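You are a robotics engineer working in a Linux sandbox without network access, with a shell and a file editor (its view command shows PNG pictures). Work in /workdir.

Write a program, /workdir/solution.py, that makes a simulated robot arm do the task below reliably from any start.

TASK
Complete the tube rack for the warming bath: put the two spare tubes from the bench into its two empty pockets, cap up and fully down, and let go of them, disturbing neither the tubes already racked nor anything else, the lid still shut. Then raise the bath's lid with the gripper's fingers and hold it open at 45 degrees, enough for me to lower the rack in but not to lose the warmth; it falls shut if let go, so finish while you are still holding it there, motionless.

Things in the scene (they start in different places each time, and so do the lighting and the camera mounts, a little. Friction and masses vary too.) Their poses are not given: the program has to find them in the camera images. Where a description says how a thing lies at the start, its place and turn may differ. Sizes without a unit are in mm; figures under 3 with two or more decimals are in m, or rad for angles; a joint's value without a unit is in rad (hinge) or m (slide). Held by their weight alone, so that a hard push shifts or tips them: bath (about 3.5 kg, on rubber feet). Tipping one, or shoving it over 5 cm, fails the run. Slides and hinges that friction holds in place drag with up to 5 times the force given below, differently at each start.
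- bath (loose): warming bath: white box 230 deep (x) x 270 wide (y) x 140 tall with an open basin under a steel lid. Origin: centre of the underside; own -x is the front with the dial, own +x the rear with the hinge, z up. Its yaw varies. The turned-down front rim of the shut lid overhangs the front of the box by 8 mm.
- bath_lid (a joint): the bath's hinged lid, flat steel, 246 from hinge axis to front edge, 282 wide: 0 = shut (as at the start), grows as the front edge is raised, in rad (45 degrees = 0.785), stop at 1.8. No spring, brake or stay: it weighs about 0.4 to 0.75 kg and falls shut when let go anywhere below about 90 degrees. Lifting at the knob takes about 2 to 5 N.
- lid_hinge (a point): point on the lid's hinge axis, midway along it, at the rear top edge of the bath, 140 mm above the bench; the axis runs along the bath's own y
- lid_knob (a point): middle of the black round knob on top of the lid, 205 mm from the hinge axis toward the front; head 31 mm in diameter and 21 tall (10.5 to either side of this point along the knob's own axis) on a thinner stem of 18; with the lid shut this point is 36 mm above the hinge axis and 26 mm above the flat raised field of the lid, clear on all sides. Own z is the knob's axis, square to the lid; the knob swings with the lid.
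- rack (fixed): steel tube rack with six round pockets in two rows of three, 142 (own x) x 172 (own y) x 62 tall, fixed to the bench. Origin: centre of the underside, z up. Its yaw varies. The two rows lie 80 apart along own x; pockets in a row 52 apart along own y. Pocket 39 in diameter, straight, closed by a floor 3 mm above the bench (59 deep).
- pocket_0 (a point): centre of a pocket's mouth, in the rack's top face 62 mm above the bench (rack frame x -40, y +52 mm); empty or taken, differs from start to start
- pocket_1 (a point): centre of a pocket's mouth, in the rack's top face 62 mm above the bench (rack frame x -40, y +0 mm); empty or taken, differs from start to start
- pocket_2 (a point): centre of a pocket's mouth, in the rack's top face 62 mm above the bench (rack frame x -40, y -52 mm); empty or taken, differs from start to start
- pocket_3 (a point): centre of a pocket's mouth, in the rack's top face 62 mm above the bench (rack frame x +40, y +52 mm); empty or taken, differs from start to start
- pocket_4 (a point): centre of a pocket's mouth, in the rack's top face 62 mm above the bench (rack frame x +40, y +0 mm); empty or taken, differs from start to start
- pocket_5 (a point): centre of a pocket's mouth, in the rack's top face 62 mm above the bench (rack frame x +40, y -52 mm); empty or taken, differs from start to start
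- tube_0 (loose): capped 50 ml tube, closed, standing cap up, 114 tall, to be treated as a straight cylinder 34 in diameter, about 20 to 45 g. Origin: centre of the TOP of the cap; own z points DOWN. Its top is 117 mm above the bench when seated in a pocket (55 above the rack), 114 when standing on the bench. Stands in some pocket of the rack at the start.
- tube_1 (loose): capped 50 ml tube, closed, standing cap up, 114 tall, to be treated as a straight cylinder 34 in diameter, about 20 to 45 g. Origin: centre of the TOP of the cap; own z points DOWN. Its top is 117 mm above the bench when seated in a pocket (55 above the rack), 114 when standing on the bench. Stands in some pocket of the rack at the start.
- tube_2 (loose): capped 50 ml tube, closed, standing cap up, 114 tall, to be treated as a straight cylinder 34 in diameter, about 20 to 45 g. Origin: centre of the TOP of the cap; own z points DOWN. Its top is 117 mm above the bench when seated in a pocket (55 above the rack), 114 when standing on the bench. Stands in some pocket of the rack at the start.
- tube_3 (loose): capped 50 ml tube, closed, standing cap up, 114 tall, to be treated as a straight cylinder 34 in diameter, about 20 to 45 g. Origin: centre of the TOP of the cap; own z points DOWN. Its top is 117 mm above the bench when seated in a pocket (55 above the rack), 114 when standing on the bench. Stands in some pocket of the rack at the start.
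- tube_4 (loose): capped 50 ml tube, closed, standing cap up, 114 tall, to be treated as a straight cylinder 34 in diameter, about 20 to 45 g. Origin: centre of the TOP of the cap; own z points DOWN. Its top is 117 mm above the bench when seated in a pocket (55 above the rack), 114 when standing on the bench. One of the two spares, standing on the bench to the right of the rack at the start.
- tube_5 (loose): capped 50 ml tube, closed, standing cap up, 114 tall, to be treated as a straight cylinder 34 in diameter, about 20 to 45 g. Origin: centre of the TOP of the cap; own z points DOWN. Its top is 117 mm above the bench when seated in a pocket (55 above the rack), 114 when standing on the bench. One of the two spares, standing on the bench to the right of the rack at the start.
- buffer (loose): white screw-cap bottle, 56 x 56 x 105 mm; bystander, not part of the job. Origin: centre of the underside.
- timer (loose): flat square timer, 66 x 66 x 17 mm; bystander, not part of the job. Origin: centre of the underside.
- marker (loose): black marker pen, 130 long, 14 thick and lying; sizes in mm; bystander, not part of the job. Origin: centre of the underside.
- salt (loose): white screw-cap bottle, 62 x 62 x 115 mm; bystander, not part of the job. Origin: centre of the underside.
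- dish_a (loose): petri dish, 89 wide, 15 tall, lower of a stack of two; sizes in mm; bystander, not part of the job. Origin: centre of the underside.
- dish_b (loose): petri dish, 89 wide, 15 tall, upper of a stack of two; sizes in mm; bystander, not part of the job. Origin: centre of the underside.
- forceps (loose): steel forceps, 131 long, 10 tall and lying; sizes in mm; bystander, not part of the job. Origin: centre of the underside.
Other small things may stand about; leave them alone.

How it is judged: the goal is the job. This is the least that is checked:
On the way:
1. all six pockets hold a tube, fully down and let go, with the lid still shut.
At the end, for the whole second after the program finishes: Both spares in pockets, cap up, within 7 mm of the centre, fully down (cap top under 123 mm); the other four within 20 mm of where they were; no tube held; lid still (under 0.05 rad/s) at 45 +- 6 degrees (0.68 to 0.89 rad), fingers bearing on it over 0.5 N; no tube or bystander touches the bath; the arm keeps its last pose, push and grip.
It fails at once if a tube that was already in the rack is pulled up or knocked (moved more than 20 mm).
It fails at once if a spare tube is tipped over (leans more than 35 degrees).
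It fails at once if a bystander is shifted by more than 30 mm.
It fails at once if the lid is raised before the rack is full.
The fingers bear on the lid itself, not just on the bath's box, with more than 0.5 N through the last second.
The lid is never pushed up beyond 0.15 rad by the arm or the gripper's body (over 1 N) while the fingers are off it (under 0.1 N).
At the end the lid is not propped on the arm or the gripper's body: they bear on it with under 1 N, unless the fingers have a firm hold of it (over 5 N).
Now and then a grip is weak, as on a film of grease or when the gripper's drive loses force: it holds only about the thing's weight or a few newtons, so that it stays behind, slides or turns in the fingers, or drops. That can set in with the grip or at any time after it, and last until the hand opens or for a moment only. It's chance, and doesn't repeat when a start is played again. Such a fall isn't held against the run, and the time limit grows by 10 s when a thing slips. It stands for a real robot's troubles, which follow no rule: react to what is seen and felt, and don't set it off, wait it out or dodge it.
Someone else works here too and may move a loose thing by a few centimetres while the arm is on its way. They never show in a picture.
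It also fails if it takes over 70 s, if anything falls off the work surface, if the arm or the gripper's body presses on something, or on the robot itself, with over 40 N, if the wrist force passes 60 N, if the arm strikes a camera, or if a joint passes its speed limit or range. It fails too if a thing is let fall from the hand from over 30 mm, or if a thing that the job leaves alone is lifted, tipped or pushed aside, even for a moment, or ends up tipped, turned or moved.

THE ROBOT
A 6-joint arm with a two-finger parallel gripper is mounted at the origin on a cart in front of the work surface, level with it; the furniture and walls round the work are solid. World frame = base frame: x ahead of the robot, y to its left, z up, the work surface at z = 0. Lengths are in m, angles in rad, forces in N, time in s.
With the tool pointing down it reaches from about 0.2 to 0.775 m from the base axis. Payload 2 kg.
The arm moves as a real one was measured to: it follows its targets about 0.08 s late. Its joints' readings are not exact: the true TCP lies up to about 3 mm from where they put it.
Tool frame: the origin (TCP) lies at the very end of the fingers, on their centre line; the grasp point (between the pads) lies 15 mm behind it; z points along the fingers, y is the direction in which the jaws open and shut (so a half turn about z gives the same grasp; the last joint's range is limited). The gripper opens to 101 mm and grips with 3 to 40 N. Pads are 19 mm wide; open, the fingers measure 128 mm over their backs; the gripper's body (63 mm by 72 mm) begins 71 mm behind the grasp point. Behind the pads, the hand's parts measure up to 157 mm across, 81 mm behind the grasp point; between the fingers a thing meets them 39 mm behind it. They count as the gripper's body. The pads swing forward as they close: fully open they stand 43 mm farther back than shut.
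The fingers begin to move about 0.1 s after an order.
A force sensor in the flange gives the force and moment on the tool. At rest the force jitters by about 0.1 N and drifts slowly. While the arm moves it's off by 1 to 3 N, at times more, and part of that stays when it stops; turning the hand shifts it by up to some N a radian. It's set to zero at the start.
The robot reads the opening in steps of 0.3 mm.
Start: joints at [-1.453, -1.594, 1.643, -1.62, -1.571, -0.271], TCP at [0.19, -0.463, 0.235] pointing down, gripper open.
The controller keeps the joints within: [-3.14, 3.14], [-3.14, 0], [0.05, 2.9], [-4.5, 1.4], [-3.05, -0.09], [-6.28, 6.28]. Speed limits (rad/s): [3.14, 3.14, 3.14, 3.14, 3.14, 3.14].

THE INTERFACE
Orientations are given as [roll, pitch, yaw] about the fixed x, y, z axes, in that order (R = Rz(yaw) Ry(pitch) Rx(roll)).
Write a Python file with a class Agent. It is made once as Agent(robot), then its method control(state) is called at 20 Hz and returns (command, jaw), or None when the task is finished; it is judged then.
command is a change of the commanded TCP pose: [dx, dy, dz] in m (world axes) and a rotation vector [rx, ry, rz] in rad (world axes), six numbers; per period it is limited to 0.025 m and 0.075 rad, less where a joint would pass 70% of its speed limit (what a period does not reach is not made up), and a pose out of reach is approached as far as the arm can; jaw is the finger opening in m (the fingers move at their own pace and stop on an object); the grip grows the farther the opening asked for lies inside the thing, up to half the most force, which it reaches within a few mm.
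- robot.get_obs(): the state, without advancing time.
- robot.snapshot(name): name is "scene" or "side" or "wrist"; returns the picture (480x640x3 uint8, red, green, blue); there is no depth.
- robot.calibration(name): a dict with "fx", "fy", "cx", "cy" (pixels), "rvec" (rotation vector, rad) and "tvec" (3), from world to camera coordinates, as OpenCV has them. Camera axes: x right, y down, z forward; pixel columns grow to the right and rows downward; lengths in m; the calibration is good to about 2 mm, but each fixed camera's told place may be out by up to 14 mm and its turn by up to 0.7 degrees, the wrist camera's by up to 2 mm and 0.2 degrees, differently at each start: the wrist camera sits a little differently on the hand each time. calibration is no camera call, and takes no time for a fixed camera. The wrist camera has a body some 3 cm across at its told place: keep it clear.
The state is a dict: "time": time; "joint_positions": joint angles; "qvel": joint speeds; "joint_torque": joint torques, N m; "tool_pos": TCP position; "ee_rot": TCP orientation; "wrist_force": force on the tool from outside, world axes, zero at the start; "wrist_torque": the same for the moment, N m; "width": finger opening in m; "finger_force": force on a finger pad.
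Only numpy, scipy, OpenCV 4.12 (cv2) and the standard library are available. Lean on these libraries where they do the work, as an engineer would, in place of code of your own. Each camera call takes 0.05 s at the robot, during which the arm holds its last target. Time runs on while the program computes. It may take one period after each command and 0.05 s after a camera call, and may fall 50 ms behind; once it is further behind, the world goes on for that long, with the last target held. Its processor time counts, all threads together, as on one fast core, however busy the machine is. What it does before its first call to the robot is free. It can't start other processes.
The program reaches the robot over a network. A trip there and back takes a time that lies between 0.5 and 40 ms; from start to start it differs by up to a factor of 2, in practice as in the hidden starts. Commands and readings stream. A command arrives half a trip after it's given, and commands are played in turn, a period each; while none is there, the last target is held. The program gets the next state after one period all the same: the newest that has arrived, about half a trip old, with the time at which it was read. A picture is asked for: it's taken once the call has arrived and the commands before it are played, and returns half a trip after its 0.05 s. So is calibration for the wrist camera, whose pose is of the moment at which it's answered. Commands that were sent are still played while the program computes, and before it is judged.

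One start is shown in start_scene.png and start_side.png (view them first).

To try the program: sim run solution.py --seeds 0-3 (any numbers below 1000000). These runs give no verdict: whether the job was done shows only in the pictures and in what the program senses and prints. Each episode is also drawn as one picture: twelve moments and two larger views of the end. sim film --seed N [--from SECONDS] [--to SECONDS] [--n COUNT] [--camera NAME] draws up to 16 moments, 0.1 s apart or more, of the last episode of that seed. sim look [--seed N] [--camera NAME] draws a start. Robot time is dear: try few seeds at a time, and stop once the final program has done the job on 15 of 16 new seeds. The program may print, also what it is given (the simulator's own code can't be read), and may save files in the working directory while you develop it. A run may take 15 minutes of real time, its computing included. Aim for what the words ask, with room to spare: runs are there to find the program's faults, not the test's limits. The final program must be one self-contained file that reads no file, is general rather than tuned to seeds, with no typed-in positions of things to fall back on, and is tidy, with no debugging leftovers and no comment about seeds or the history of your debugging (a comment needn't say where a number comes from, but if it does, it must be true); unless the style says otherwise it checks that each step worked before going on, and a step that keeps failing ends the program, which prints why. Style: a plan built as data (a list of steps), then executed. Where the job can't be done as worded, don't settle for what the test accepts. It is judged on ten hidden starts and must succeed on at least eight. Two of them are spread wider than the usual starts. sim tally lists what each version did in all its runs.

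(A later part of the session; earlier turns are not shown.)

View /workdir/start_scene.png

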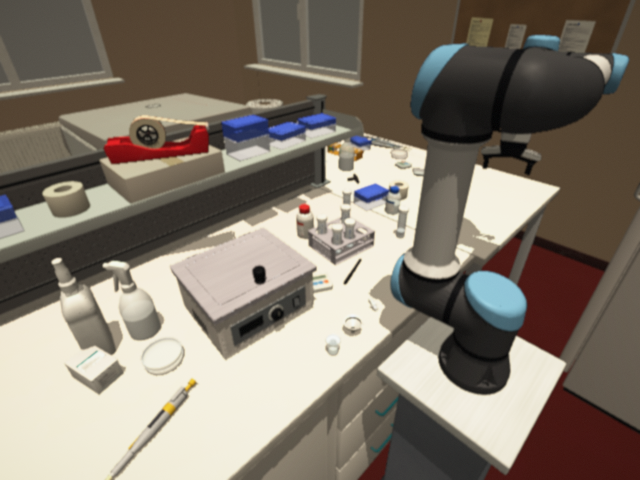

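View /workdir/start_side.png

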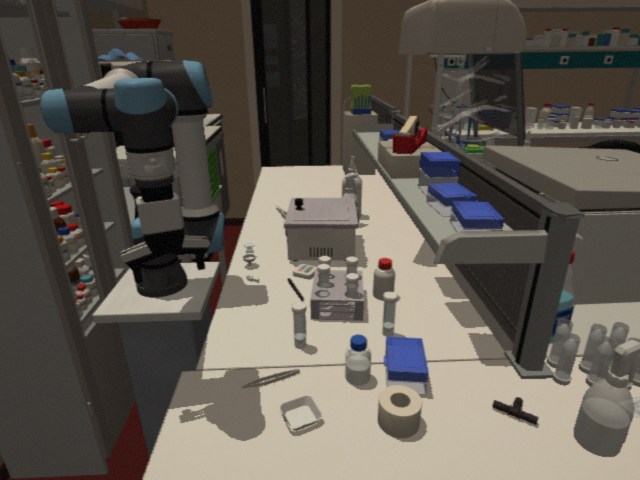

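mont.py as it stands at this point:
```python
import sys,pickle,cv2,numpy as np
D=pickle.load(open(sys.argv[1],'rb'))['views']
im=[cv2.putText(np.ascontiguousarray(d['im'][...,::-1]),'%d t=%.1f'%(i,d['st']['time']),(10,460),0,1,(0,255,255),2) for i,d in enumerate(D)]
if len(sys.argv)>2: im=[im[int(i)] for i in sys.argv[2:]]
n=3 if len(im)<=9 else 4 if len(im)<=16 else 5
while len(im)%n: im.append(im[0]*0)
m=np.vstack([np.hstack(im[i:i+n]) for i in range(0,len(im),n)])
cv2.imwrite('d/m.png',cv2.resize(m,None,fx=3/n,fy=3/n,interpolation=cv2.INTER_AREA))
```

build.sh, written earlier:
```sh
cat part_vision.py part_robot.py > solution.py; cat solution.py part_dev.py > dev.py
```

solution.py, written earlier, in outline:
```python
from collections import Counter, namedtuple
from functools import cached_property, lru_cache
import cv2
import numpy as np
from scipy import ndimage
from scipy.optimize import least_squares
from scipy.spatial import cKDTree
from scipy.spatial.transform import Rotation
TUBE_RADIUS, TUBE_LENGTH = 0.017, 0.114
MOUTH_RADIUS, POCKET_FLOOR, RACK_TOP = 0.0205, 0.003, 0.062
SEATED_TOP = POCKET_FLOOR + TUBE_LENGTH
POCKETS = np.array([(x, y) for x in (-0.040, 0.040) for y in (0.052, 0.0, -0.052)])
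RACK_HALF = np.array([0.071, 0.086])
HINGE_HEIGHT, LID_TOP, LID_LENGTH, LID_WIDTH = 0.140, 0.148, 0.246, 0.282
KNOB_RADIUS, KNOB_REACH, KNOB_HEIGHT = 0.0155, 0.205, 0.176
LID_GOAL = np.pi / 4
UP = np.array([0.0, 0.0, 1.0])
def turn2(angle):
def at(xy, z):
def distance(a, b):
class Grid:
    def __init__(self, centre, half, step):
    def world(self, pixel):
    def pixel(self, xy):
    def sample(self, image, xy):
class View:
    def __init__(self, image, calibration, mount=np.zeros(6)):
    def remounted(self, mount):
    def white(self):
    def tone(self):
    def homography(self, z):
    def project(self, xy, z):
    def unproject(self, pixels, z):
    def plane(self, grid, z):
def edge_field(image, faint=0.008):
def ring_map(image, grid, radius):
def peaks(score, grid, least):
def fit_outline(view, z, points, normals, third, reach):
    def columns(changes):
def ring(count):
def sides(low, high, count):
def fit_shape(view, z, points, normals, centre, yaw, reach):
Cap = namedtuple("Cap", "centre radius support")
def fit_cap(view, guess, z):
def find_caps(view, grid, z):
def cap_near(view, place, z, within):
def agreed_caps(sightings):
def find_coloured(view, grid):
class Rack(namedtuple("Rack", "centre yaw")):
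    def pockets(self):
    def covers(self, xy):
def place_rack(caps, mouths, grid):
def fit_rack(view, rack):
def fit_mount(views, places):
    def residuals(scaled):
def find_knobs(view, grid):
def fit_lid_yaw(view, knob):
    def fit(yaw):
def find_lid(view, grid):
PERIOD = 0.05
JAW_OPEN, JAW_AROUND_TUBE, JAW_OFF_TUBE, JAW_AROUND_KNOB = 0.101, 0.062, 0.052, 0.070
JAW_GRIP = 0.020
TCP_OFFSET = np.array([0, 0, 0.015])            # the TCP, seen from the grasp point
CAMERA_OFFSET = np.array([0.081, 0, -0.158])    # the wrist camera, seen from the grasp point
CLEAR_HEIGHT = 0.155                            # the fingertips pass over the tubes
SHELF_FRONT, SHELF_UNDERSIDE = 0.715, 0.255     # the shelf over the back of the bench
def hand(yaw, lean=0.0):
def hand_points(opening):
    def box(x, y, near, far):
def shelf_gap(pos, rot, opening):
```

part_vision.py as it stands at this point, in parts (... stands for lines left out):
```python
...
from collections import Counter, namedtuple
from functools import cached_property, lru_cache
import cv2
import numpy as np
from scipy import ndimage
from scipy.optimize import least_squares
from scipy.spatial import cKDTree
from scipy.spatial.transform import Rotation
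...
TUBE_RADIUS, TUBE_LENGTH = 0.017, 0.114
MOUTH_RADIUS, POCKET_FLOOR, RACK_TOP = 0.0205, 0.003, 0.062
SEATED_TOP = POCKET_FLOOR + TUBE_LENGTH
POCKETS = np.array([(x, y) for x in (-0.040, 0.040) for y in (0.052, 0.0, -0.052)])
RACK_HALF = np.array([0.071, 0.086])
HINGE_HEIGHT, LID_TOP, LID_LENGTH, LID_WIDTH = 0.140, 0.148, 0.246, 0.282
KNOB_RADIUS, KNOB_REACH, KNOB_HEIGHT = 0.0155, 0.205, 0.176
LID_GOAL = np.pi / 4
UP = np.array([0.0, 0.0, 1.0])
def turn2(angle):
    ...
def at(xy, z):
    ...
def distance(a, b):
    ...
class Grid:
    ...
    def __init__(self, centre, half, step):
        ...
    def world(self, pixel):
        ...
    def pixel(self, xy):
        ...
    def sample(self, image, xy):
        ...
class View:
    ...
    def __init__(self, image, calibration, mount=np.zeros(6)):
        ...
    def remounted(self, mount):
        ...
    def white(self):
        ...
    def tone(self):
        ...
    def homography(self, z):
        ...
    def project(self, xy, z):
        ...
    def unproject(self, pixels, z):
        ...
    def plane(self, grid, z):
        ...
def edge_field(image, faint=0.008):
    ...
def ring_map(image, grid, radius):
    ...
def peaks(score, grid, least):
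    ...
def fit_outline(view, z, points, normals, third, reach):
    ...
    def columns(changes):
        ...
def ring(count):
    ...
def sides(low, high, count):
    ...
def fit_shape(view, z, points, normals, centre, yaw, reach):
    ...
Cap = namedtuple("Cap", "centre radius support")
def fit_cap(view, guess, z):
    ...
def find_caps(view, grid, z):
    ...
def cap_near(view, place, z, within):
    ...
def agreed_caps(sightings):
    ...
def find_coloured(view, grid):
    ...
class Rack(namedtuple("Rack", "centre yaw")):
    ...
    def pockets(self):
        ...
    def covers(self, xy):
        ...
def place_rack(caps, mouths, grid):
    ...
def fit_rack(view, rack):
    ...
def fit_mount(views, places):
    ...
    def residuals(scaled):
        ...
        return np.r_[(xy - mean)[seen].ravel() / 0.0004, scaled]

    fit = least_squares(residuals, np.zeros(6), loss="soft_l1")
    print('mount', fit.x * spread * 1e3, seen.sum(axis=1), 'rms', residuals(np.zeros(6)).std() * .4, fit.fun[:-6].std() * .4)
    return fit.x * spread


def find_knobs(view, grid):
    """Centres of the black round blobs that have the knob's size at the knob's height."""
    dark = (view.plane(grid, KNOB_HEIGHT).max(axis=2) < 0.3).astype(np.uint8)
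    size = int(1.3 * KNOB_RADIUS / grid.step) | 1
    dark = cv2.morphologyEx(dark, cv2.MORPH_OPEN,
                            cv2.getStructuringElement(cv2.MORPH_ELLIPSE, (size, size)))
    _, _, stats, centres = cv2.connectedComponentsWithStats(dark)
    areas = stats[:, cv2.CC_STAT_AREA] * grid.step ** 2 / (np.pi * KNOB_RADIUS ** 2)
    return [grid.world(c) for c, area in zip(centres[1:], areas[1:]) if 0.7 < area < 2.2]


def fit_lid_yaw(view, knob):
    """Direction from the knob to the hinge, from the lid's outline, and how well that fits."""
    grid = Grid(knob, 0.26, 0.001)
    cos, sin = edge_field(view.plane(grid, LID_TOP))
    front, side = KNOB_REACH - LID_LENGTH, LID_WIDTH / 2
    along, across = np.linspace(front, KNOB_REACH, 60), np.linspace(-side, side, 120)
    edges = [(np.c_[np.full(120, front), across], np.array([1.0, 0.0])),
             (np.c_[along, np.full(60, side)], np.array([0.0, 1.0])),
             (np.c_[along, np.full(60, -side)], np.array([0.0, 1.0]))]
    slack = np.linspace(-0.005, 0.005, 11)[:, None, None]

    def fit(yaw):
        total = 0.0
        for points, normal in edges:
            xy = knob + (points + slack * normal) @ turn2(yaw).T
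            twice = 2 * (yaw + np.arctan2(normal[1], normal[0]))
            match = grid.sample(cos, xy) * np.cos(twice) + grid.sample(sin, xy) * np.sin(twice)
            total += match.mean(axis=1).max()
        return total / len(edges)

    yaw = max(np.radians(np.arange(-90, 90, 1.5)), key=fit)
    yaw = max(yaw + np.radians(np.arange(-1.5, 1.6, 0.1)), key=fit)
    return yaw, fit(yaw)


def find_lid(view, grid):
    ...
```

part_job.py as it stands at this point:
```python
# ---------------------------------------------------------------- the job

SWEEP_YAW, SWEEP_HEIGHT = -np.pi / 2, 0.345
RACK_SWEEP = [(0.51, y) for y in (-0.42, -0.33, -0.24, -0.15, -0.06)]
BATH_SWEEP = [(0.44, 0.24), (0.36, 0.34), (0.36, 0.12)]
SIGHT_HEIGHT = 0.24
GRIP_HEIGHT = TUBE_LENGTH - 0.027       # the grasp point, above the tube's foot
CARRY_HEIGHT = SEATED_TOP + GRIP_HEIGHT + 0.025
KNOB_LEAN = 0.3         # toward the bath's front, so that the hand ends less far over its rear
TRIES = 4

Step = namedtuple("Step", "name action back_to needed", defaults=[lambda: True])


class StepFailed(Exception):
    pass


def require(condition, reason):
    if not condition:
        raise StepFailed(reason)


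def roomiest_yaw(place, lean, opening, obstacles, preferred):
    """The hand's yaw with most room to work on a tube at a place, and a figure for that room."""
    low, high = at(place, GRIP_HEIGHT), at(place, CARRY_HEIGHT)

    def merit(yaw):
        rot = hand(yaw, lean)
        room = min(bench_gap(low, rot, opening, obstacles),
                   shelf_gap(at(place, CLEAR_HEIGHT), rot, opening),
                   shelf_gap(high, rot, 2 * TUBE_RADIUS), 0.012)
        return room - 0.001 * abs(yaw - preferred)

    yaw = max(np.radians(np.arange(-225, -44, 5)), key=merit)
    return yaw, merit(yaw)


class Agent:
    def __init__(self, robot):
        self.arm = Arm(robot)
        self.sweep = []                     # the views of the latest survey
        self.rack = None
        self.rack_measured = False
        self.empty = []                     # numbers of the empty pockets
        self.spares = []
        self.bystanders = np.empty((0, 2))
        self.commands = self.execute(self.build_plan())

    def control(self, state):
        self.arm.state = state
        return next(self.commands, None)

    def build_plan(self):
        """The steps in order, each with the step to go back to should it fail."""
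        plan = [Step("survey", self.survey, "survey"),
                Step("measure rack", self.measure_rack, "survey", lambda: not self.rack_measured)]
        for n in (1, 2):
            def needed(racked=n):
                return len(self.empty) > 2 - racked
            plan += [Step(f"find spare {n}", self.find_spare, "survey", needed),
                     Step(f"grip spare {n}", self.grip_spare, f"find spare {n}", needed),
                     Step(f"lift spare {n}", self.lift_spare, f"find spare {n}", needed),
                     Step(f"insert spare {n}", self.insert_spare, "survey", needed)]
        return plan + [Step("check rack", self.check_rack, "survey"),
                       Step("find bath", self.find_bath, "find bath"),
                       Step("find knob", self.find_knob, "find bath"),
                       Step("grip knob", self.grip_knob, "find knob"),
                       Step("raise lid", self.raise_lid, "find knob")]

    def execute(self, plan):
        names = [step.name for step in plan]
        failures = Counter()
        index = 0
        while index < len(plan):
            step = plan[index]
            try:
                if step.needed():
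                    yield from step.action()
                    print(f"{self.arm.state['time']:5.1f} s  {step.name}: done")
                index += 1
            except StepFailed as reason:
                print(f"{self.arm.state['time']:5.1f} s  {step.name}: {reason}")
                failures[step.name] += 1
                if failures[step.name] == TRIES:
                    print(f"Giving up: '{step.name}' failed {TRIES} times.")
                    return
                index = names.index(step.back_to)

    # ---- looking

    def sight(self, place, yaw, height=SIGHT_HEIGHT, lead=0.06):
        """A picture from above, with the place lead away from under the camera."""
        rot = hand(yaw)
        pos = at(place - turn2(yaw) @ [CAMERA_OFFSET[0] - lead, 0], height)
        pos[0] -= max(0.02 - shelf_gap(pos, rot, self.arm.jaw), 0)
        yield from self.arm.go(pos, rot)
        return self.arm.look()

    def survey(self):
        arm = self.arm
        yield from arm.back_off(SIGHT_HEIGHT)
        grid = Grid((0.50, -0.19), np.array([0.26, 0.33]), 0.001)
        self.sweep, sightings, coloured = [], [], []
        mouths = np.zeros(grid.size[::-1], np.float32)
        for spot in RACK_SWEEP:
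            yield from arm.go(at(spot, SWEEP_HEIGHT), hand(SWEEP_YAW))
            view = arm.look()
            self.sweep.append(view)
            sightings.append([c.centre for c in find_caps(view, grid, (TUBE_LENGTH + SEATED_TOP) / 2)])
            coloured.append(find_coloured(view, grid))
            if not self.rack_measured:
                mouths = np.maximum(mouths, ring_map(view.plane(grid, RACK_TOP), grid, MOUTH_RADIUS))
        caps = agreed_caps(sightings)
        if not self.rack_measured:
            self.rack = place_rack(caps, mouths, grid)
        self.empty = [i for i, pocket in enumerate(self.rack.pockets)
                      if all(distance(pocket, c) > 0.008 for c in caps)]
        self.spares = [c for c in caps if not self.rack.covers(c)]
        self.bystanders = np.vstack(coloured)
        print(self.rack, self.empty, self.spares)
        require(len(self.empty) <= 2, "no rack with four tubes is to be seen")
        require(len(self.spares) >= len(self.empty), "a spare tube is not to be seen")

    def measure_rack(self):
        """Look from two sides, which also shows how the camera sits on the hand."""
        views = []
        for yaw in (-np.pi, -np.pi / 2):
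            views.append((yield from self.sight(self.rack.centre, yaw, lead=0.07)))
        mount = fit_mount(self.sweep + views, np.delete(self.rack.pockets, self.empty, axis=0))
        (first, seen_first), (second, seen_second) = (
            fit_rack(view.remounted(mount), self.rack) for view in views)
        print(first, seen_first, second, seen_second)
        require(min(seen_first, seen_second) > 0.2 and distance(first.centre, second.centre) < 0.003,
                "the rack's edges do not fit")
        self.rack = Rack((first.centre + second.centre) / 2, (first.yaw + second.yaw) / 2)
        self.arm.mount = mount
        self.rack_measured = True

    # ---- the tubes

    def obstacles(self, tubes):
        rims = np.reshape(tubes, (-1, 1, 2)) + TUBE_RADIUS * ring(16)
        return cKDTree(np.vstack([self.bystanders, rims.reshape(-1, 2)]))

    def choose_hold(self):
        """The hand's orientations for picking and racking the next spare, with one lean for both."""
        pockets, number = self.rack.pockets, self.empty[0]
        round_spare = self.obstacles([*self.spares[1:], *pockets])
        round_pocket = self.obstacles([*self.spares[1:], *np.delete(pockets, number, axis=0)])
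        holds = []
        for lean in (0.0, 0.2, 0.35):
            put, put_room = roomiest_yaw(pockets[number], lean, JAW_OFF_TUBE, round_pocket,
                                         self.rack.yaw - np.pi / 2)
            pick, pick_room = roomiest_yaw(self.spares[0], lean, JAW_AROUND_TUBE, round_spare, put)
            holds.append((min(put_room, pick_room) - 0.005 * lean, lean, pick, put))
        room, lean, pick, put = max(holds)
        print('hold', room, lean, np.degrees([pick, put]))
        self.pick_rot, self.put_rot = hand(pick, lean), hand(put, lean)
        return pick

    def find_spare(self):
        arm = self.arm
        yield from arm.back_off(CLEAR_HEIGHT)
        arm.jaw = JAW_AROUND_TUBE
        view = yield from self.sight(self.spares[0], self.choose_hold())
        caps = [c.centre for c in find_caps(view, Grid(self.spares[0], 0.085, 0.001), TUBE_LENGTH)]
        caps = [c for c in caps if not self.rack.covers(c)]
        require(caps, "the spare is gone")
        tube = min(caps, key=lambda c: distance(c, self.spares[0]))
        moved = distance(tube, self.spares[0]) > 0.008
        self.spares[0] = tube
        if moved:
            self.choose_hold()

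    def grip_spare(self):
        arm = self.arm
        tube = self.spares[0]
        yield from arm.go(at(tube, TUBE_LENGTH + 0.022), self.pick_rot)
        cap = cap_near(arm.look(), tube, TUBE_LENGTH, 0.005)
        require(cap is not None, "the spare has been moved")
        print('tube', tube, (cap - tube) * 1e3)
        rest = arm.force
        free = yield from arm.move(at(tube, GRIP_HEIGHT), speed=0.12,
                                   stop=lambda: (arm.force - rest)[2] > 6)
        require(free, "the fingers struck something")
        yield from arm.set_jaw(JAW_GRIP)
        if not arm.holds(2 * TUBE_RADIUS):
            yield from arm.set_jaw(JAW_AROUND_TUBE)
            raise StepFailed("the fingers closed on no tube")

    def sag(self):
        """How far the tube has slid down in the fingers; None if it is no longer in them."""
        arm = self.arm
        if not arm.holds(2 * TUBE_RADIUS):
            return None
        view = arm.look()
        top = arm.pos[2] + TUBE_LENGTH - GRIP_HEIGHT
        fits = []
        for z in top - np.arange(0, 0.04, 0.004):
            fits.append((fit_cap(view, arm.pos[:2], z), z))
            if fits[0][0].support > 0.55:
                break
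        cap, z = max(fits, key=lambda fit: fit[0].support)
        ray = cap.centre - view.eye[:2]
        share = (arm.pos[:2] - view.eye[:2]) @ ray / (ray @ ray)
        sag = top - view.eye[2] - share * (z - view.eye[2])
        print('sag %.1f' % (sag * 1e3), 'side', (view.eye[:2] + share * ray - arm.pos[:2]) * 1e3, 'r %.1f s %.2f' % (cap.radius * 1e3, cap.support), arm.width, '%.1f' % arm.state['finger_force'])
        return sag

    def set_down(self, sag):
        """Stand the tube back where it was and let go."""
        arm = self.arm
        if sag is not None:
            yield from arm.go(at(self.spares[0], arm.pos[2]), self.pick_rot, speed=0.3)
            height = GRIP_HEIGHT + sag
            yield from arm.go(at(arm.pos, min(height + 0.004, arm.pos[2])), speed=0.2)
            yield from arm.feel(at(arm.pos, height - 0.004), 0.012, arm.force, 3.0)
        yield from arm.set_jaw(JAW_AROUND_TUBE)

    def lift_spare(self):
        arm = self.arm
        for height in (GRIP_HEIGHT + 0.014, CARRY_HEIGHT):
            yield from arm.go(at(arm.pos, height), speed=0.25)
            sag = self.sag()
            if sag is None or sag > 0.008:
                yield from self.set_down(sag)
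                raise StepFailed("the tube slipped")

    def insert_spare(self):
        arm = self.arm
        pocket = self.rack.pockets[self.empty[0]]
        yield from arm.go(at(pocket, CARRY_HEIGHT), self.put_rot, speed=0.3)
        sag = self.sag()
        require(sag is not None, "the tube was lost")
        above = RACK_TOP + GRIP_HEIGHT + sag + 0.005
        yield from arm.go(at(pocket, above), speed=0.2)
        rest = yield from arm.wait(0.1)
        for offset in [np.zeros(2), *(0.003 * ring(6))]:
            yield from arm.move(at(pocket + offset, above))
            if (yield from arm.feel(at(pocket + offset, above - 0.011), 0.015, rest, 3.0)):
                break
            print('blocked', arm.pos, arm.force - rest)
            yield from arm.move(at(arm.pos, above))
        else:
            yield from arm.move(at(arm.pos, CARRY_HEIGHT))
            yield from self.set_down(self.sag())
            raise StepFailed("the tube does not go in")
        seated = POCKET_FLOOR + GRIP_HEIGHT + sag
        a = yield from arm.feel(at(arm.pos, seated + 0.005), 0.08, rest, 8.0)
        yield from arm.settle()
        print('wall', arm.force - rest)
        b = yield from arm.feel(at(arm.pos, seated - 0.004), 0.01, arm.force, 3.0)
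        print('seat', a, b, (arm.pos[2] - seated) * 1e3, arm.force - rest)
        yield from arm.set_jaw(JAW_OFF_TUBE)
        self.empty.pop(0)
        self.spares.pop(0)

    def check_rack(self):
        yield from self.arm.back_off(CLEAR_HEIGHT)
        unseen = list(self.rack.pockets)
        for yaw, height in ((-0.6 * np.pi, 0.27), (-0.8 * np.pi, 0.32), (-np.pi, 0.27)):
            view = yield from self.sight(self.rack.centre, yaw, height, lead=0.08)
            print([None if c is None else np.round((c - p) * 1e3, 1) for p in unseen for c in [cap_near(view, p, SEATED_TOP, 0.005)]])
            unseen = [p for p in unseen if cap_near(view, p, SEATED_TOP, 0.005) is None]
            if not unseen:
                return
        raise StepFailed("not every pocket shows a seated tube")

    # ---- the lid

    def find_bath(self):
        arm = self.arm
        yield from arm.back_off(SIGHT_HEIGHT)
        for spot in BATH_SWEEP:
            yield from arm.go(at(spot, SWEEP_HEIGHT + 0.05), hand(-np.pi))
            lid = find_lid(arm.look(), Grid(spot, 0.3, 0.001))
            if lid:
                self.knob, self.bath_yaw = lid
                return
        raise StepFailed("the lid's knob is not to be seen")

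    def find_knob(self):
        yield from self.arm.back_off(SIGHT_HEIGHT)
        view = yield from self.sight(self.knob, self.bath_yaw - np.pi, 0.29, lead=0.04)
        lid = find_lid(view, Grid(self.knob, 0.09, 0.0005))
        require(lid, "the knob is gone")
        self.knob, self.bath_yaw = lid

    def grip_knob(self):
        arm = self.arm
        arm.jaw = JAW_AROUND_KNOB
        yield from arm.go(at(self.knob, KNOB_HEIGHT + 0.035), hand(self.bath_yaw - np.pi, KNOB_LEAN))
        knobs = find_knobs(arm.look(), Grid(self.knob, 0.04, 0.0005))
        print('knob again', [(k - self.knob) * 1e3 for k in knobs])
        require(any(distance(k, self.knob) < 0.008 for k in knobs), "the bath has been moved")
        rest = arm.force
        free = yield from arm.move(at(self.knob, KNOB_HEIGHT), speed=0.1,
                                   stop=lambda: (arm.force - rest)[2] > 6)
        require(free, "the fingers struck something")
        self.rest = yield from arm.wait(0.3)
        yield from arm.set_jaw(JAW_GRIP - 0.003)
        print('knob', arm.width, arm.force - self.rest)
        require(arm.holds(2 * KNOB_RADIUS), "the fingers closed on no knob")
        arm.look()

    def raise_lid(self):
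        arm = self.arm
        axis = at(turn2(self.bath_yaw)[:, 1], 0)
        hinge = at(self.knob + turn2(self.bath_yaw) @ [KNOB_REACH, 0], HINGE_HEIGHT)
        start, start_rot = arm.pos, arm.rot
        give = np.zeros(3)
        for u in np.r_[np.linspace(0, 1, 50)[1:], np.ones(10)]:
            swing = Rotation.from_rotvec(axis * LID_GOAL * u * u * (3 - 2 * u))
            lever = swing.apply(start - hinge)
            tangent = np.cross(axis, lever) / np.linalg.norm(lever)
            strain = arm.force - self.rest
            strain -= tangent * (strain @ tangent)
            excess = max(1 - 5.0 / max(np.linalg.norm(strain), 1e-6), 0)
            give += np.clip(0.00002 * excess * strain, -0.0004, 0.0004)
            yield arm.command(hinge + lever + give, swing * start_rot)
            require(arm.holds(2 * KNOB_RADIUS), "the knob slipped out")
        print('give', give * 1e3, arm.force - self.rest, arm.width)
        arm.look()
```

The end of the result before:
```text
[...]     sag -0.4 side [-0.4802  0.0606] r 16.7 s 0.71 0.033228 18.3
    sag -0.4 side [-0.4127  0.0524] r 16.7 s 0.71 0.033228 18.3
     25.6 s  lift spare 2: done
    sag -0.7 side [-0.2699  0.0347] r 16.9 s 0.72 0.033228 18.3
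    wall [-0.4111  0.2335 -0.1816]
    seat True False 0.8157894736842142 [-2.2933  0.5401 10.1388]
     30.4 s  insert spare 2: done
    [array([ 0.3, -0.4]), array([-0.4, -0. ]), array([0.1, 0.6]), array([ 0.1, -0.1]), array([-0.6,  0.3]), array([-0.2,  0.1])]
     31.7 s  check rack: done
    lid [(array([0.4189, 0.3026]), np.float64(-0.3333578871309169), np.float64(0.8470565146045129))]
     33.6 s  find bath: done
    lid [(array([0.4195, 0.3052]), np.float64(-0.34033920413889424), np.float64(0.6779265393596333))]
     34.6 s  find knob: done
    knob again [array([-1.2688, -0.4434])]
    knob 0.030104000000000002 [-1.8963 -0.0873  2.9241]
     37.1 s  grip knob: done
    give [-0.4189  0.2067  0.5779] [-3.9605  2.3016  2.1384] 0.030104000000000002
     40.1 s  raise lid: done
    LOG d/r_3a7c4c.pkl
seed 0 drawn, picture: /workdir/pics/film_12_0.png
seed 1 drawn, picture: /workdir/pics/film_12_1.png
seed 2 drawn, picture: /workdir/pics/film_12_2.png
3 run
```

```bash
cd /workdir; python3 mont.py d/r_5f11e3.pkl 12 13 14 19 20 21 22 23 24;cp d/m.png d/m0.png; python3 mont.py d/r_18331d.pkl 6 12 13 14 18 19 20 21 22
```

View /workdir/d/m0.png

View /workdir/d/m.png

View /workdir/pics/film_12_0.png

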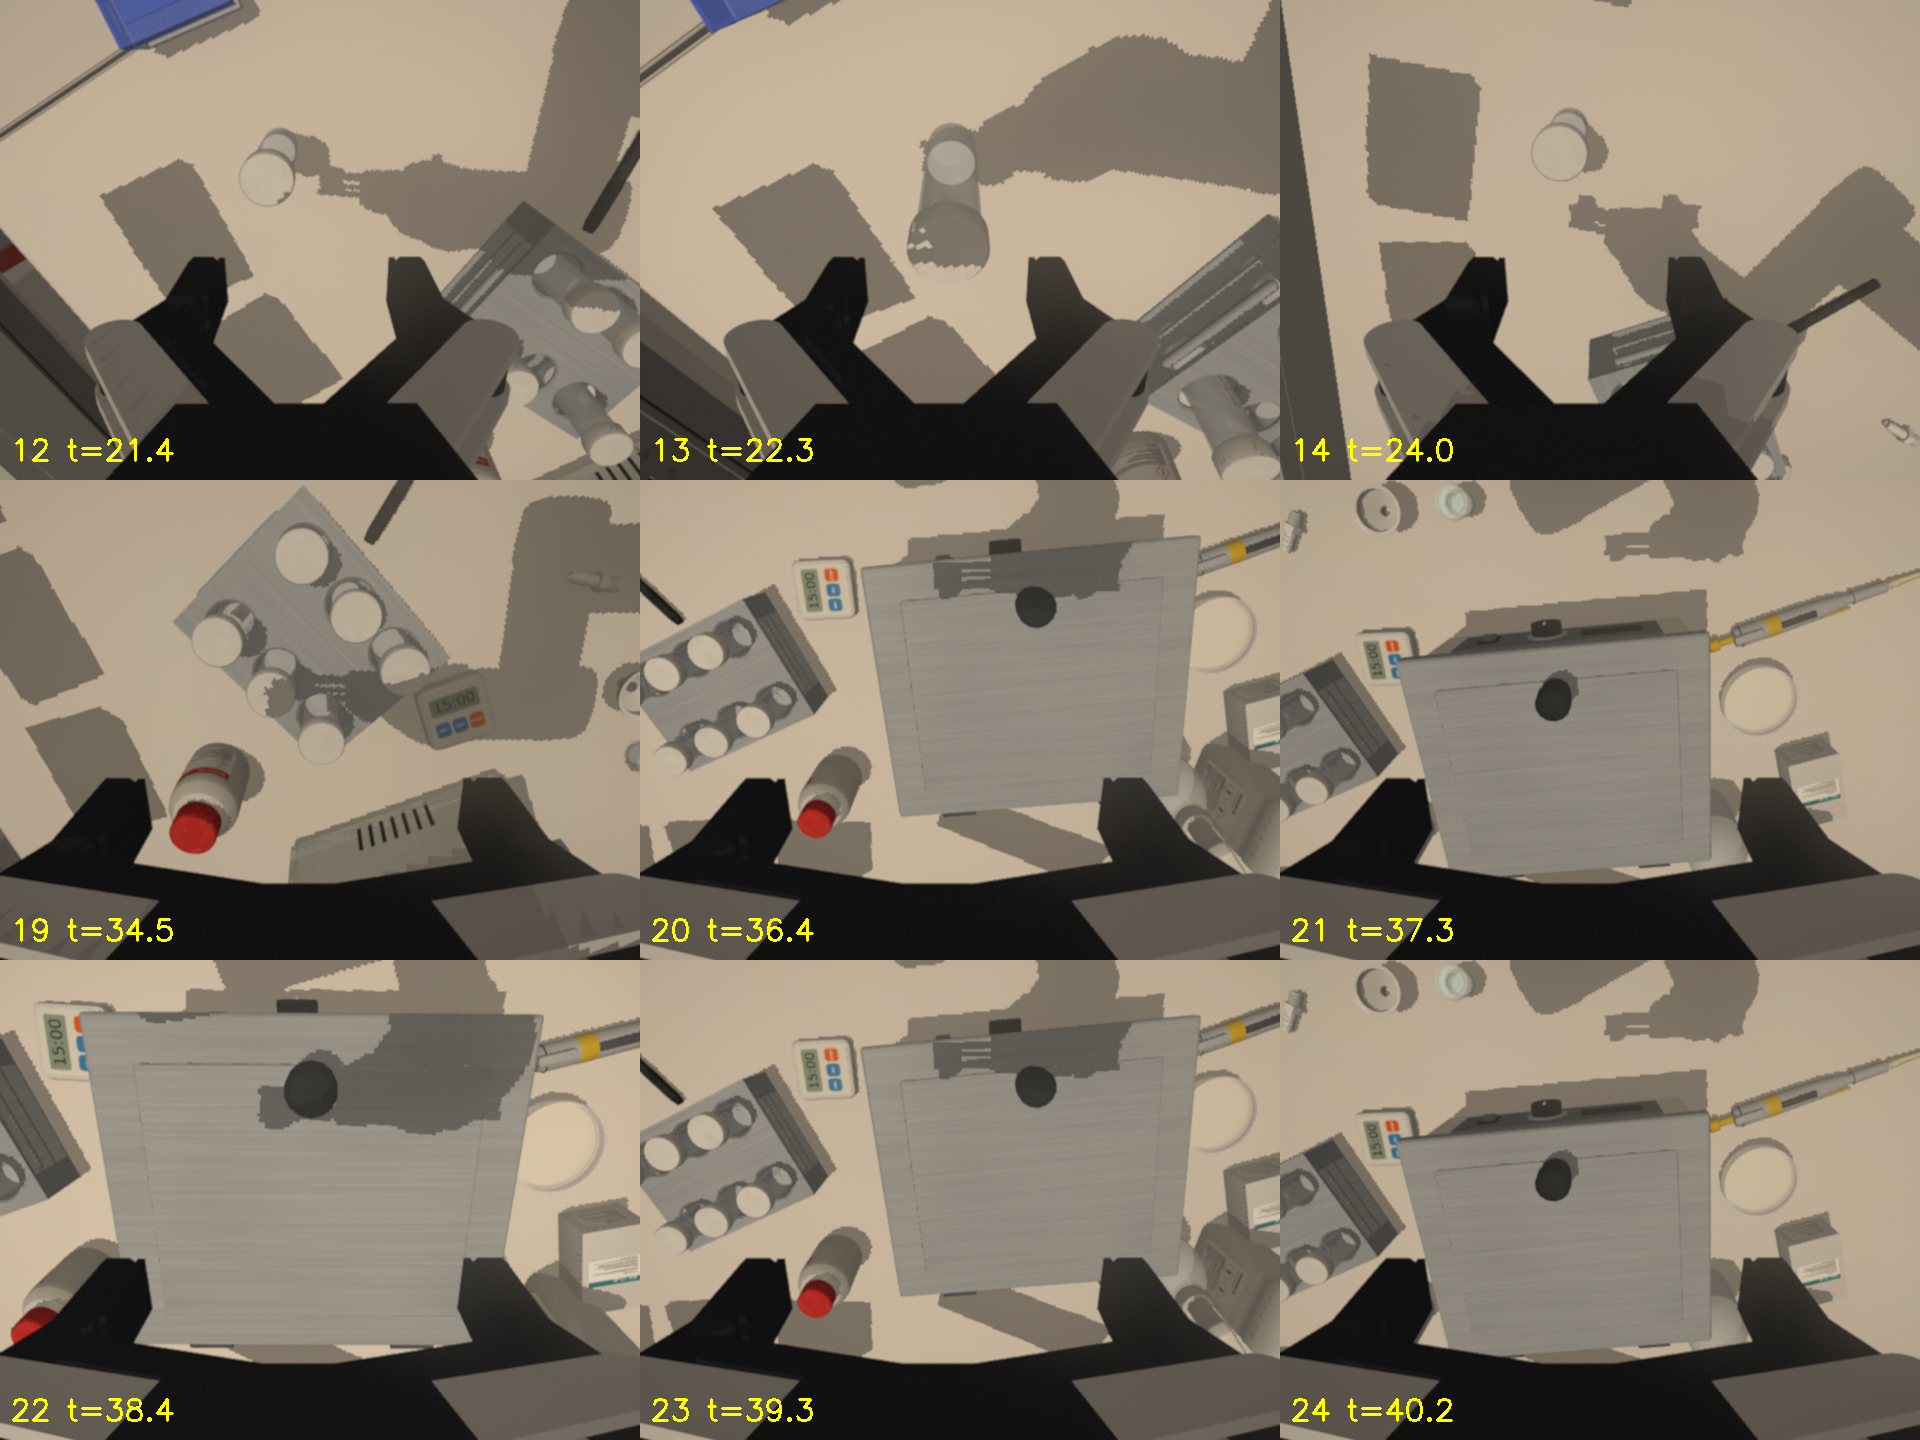

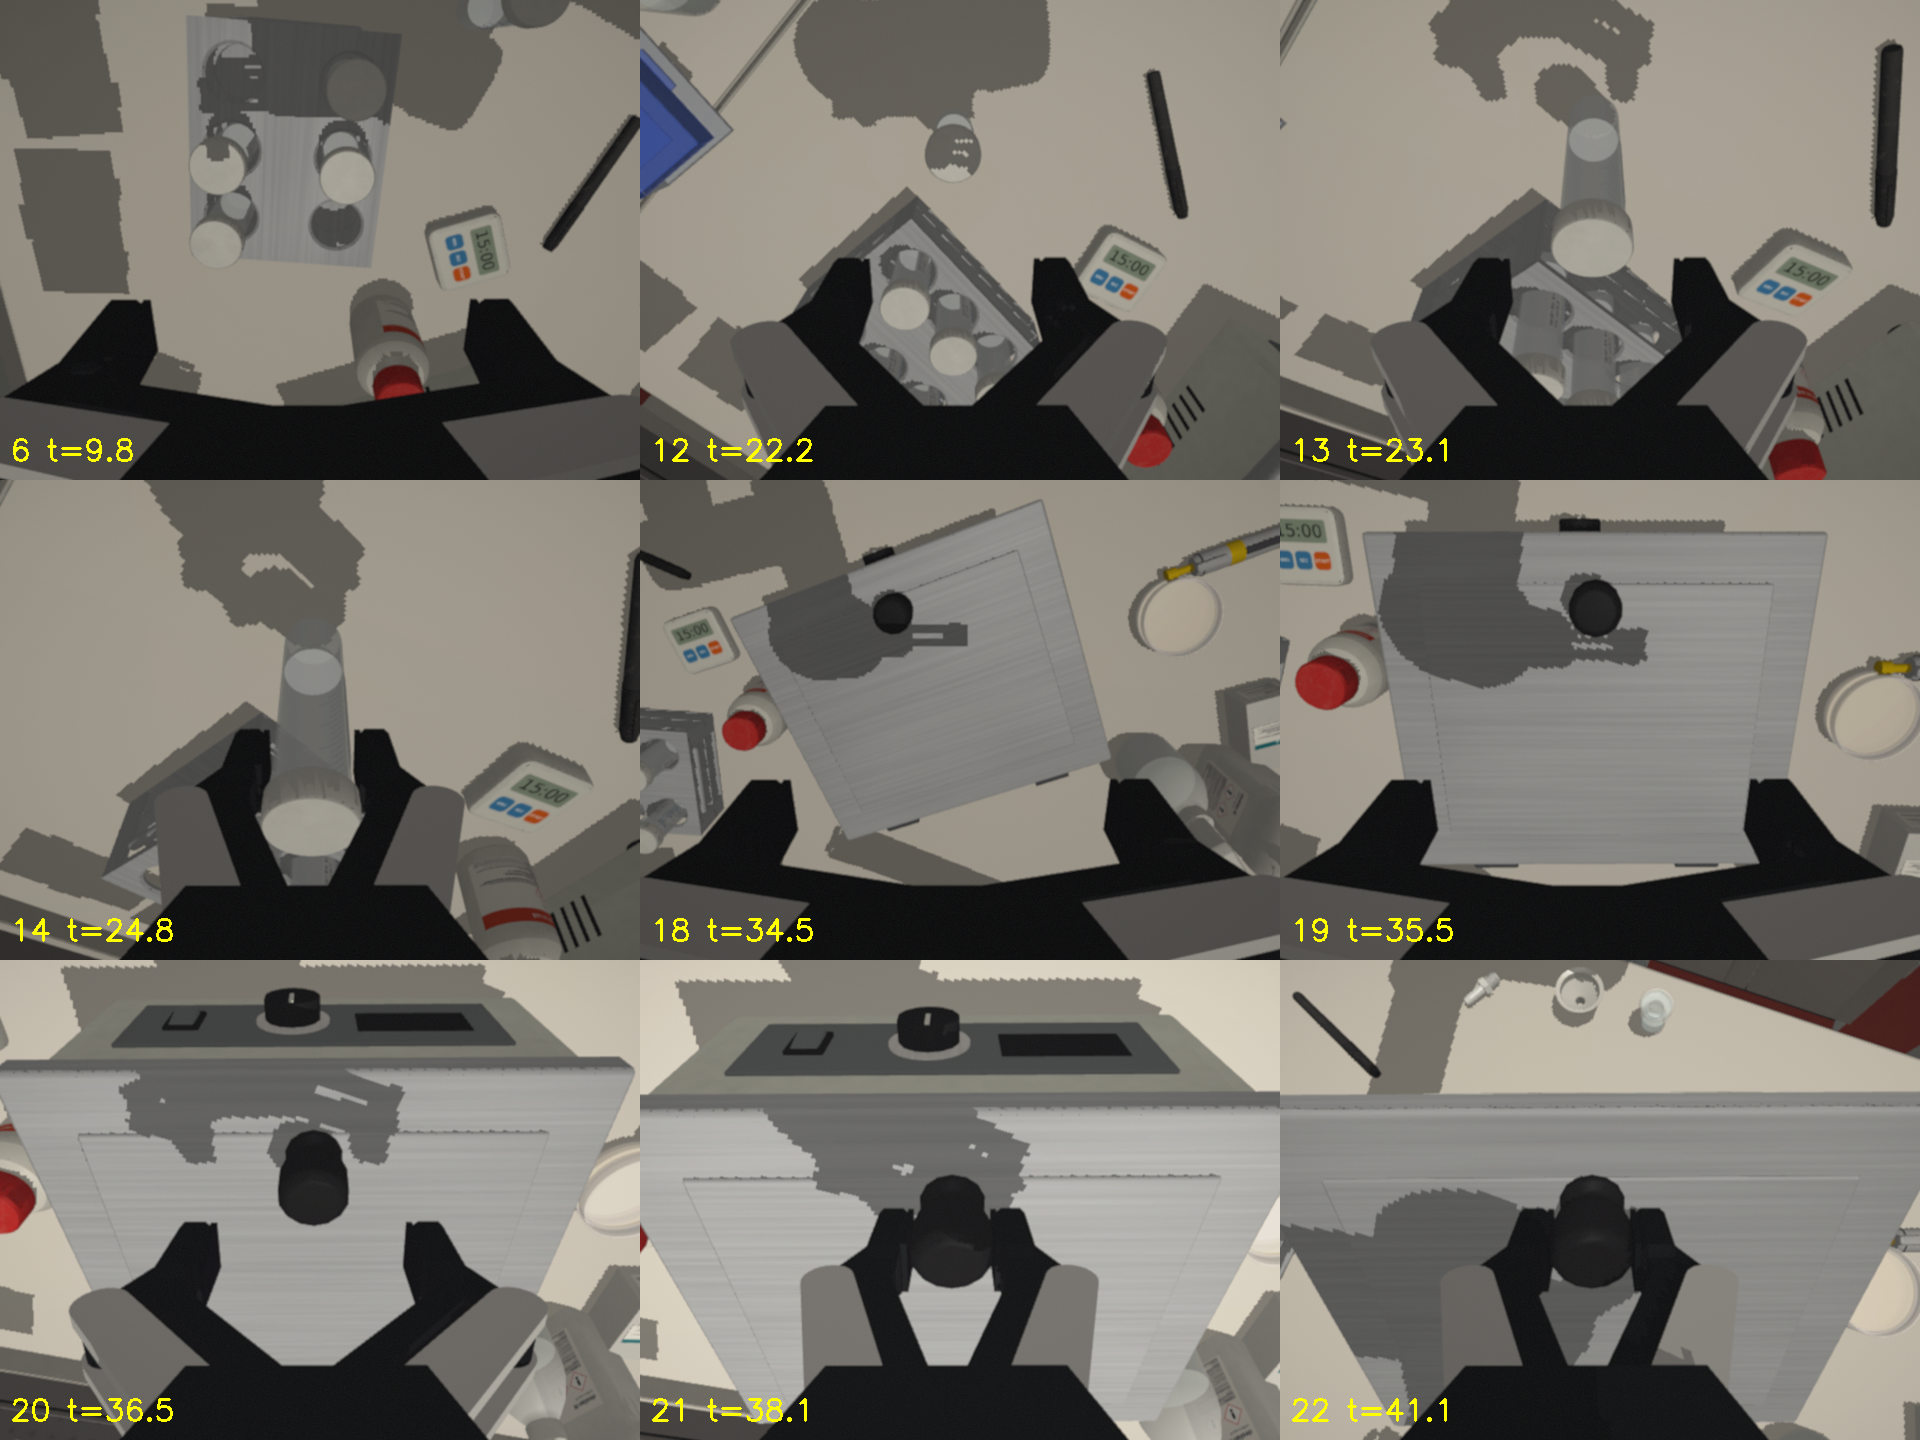

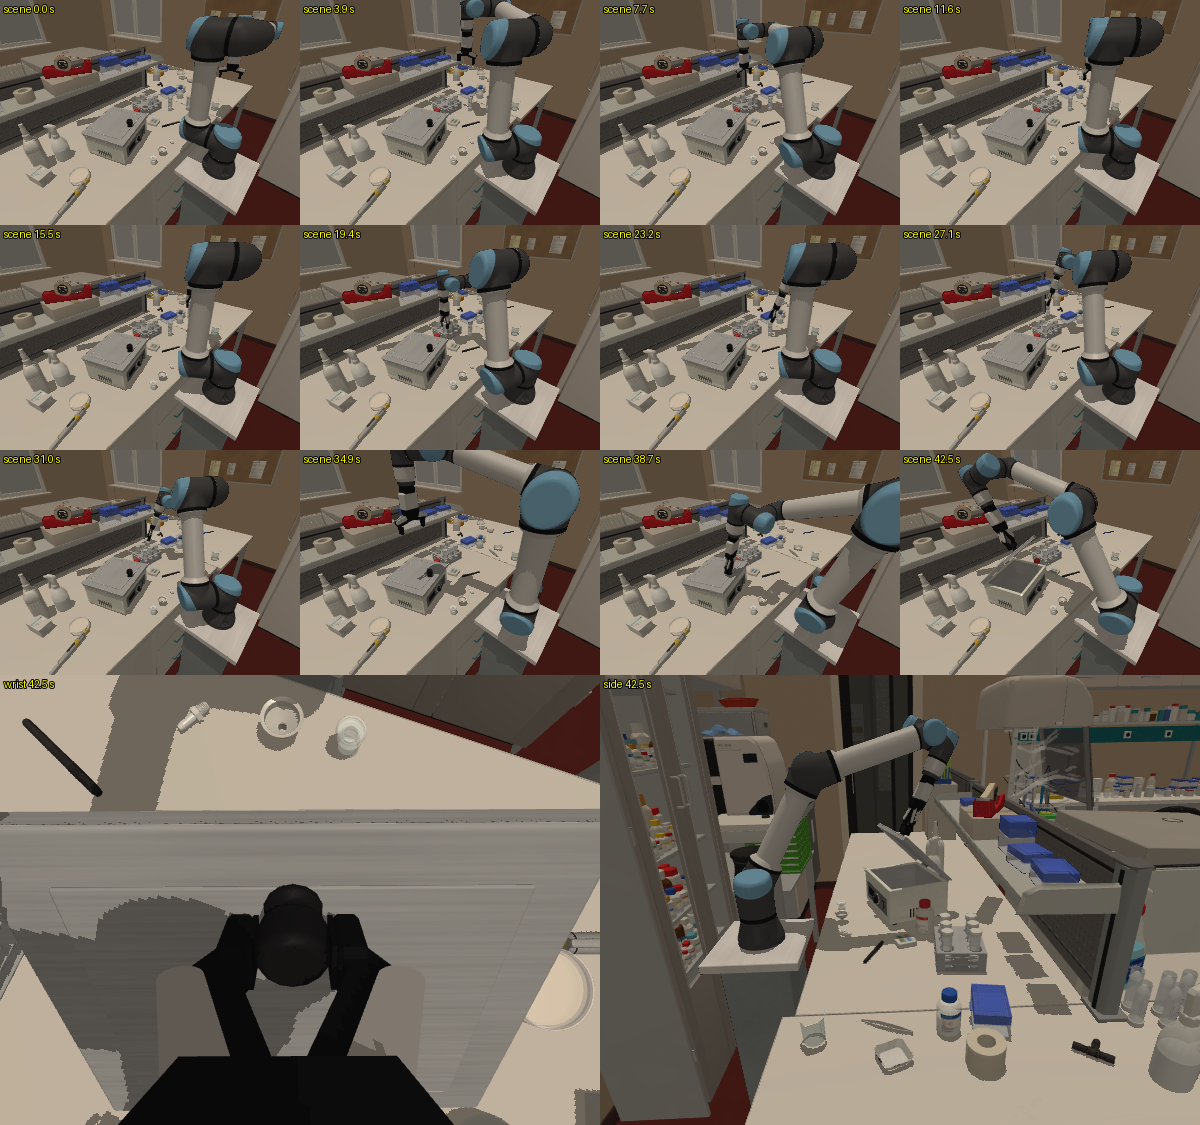

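```bash
cd /workdir; python3 - <<'E'
s=open('part_vision.py').read()
a=s.index('def find_knobs'); b=s.index('def fit_lid_yaw')
s=s[:a]+'''def find_knobs(view, grid):
    """Centres of the round blobs of the knob's size that stay dark over a range of thresholds."""
    shade = view.plane(grid, KNOB_HEIGHT).max(axis=2)
    size = int(1.3 * KNOB_RADIUS / grid.step) | 1
    shade = cv2.morphologyEx(cv2.medianBlur(shade, 3), cv2.MORPH_CLOSE,
                             cv2.getStructuringElement(cv2.MORPH_ELLIPSE, (size, size)))
    blobs = []
    for level in np.arange(0.12, 0.56, 0.03):
        _, _, stats, centres = cv2.connectedComponentsWithStats((shade < level).astype(np.uint8))
        areas = stats[:, cv2.CC_STAT_AREA] * grid.step ** 2 / (np.pi * KNOB_RADIUS ** 2)
        blobs += [grid.world(c) for c, area in zip(centres, areas) if 0.8 < area < 2.2]
    knobs = []
    for blob in blobs:
        alike = [b for b in blobs if distance(b, blob) < 0.006]
        if len(alike) >= 2 and all(distance(blob, k) > KNOB_RADIUS for k in knobs):
            knobs.append(np.median(alike, axis=0))
    return knobs


def knob_rim_row(view, grasp_point):
    """The row in which the gripped knob's top ends, seen between the fingers against the lid."""
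    column, row = view.project(grasp_point[:2], grasp_point[2])[0].astype(int)
    strip = view.tone[row - 60:row + 90, column - 6:column + 7].mean(axis=(1, 2))
    return row - 60 + int(np.gradient(ndimage.gaussian_filter1d(strip, 1.5)).argmax())


'''+s[b:]
open('part_vision.py','w').write(s)
s=open('part_job.py').read()
s=s.replace('''        cap = cap_near(arm.look(), tube, TUBE_LENGTH, 0.005)
        require(cap is not None, "the spare has been moved")
        print('tube', tube, (cap - tube) * 1e3)
''','''        cap = fit_cap(arm.look(), tube, TUBE_LENGTH)
        print('tube', tube, (cap.centre - tube) * 1e3, cap.support)
        require(cap.support > 0.4, "the spare has been moved")
''')
s=s.replace("        return sag\n","        return max(sag, 0.0)\n")
s=s.replace('''        require(arm.holds(2 * KNOB_RADIUS), "the fingers closed on no knob")
        arm.look()
''','''        require(arm.holds(2 * KNOB_RADIUS), "the fingers closed on no knob")
        self.knob_row = knob_rim_row(arm.look(), arm.pos)
''')
s=s.replace('''arm.width)
        arm.look()
''','''arm.width)
        print('rows', self.knob_row, knob_rim_row(arm.look(), arm.pos))
''')
open('part_job.py','w').write(s)
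E
sh build.sh; cat > v5.py <<'E'
from solution import *
import pickle,time
np.set_printoptions(precision=4,suppress=True)
for f,I in (('5f11e3',(20,21,22)),('18331d',(18,19,20)),('3a7c4c',(18,19,20))):
    L=pickle.load(open(f'd/r_{f}.pkl','rb'))['views']
    for i in I:
        d=L[i]; v=View(d['im'],d['c'],d['mount']); t=time.process_time(); find_lid(v,Grid(d['pos'][:2],.3,.001)); print(time.process_time()-t)
    if len(L)<24: print([knob_rim_row(View(d['im'],d['c'],d['mount']),d['pos']) for d in L[-2:]])
d=pickle.load(open('d/r_5f11e3.pkl','rb'))['views'][13];v=View(d['im'],d['c'],d['mount'])
print(fit_cap(v,d['pos'][:2],.114),[round(fit_cap(v,d['pos'][:2]+k*r,.114).support,2) for k in (.008,.015,.03) for r in ring(8)])
E
python3 v5.py
```

```text
lid [(array([0.4146, 0.3052]), np.float64(0.09773843811168248), np.float64(0.8504371724588814))]
0.1272780469999999
lid [(array([0.4138, 0.3059]), np.float64(0.09599310885968815), np.float64(0.8564492221457877))]
0.11818205599999998
lid [(array([0.4157, 0.306 ]), np.float64(0.09599310885968815), np.float64(0.6294903474676228))]
0.12491074499999999
lid [(array([0.4199, 0.1898]), np.float64(0.3438298626428829), np.float64(0.8650314980379878))]
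0.12149314000000011
lid [(array([0.4202, 0.1906]), np.float64(0.33684854563490557), np.float64(0.6924087427947963))]
0.12331960200000003
lid [(array([0.4174, 0.1903]), np.float64(0.35255650890285456), np.float64(0.6420875674263745))]
0.1218916109999999
[np.int64(327), np.int64(327)]
lid [(array([0.4189, 0.3047]), np.float64(-0.33510321638291124), np.float64(0.8481563177395132))]
0.11582701300000009
lid [(array([0.4195, 0.3052]), np.float64(-0.3385938748868999), np.float64(0.677205204394197)), (array([0.5338, 0.4151]), np.float64(-1.5166911199830722), np.float64(0.1455081112871129))]
0.181005289
lid [(array([0.4178, 0.3061]), np.float64(-0.32986722862692824), np.float64(0.6647071602502056))]
0.11612591399999994
[np.int64(328), np.int64(328)]
Cap(centre=array([ 0.6588, -0.2825]), radius=np.float64(0.01733332009894252), support=0.5555555555555556) [0.11, 0.15, 0.06, 0.06, 0.1, 0.47, 0.26, 0.11, 0.01, 0.12, 0.01, 0.07, 0.07, 0.11, 0.06, 0.07, 0.12, 0.03, 0.1, 0.03, 0.07, 0.15, 0.1, 0.1]
```

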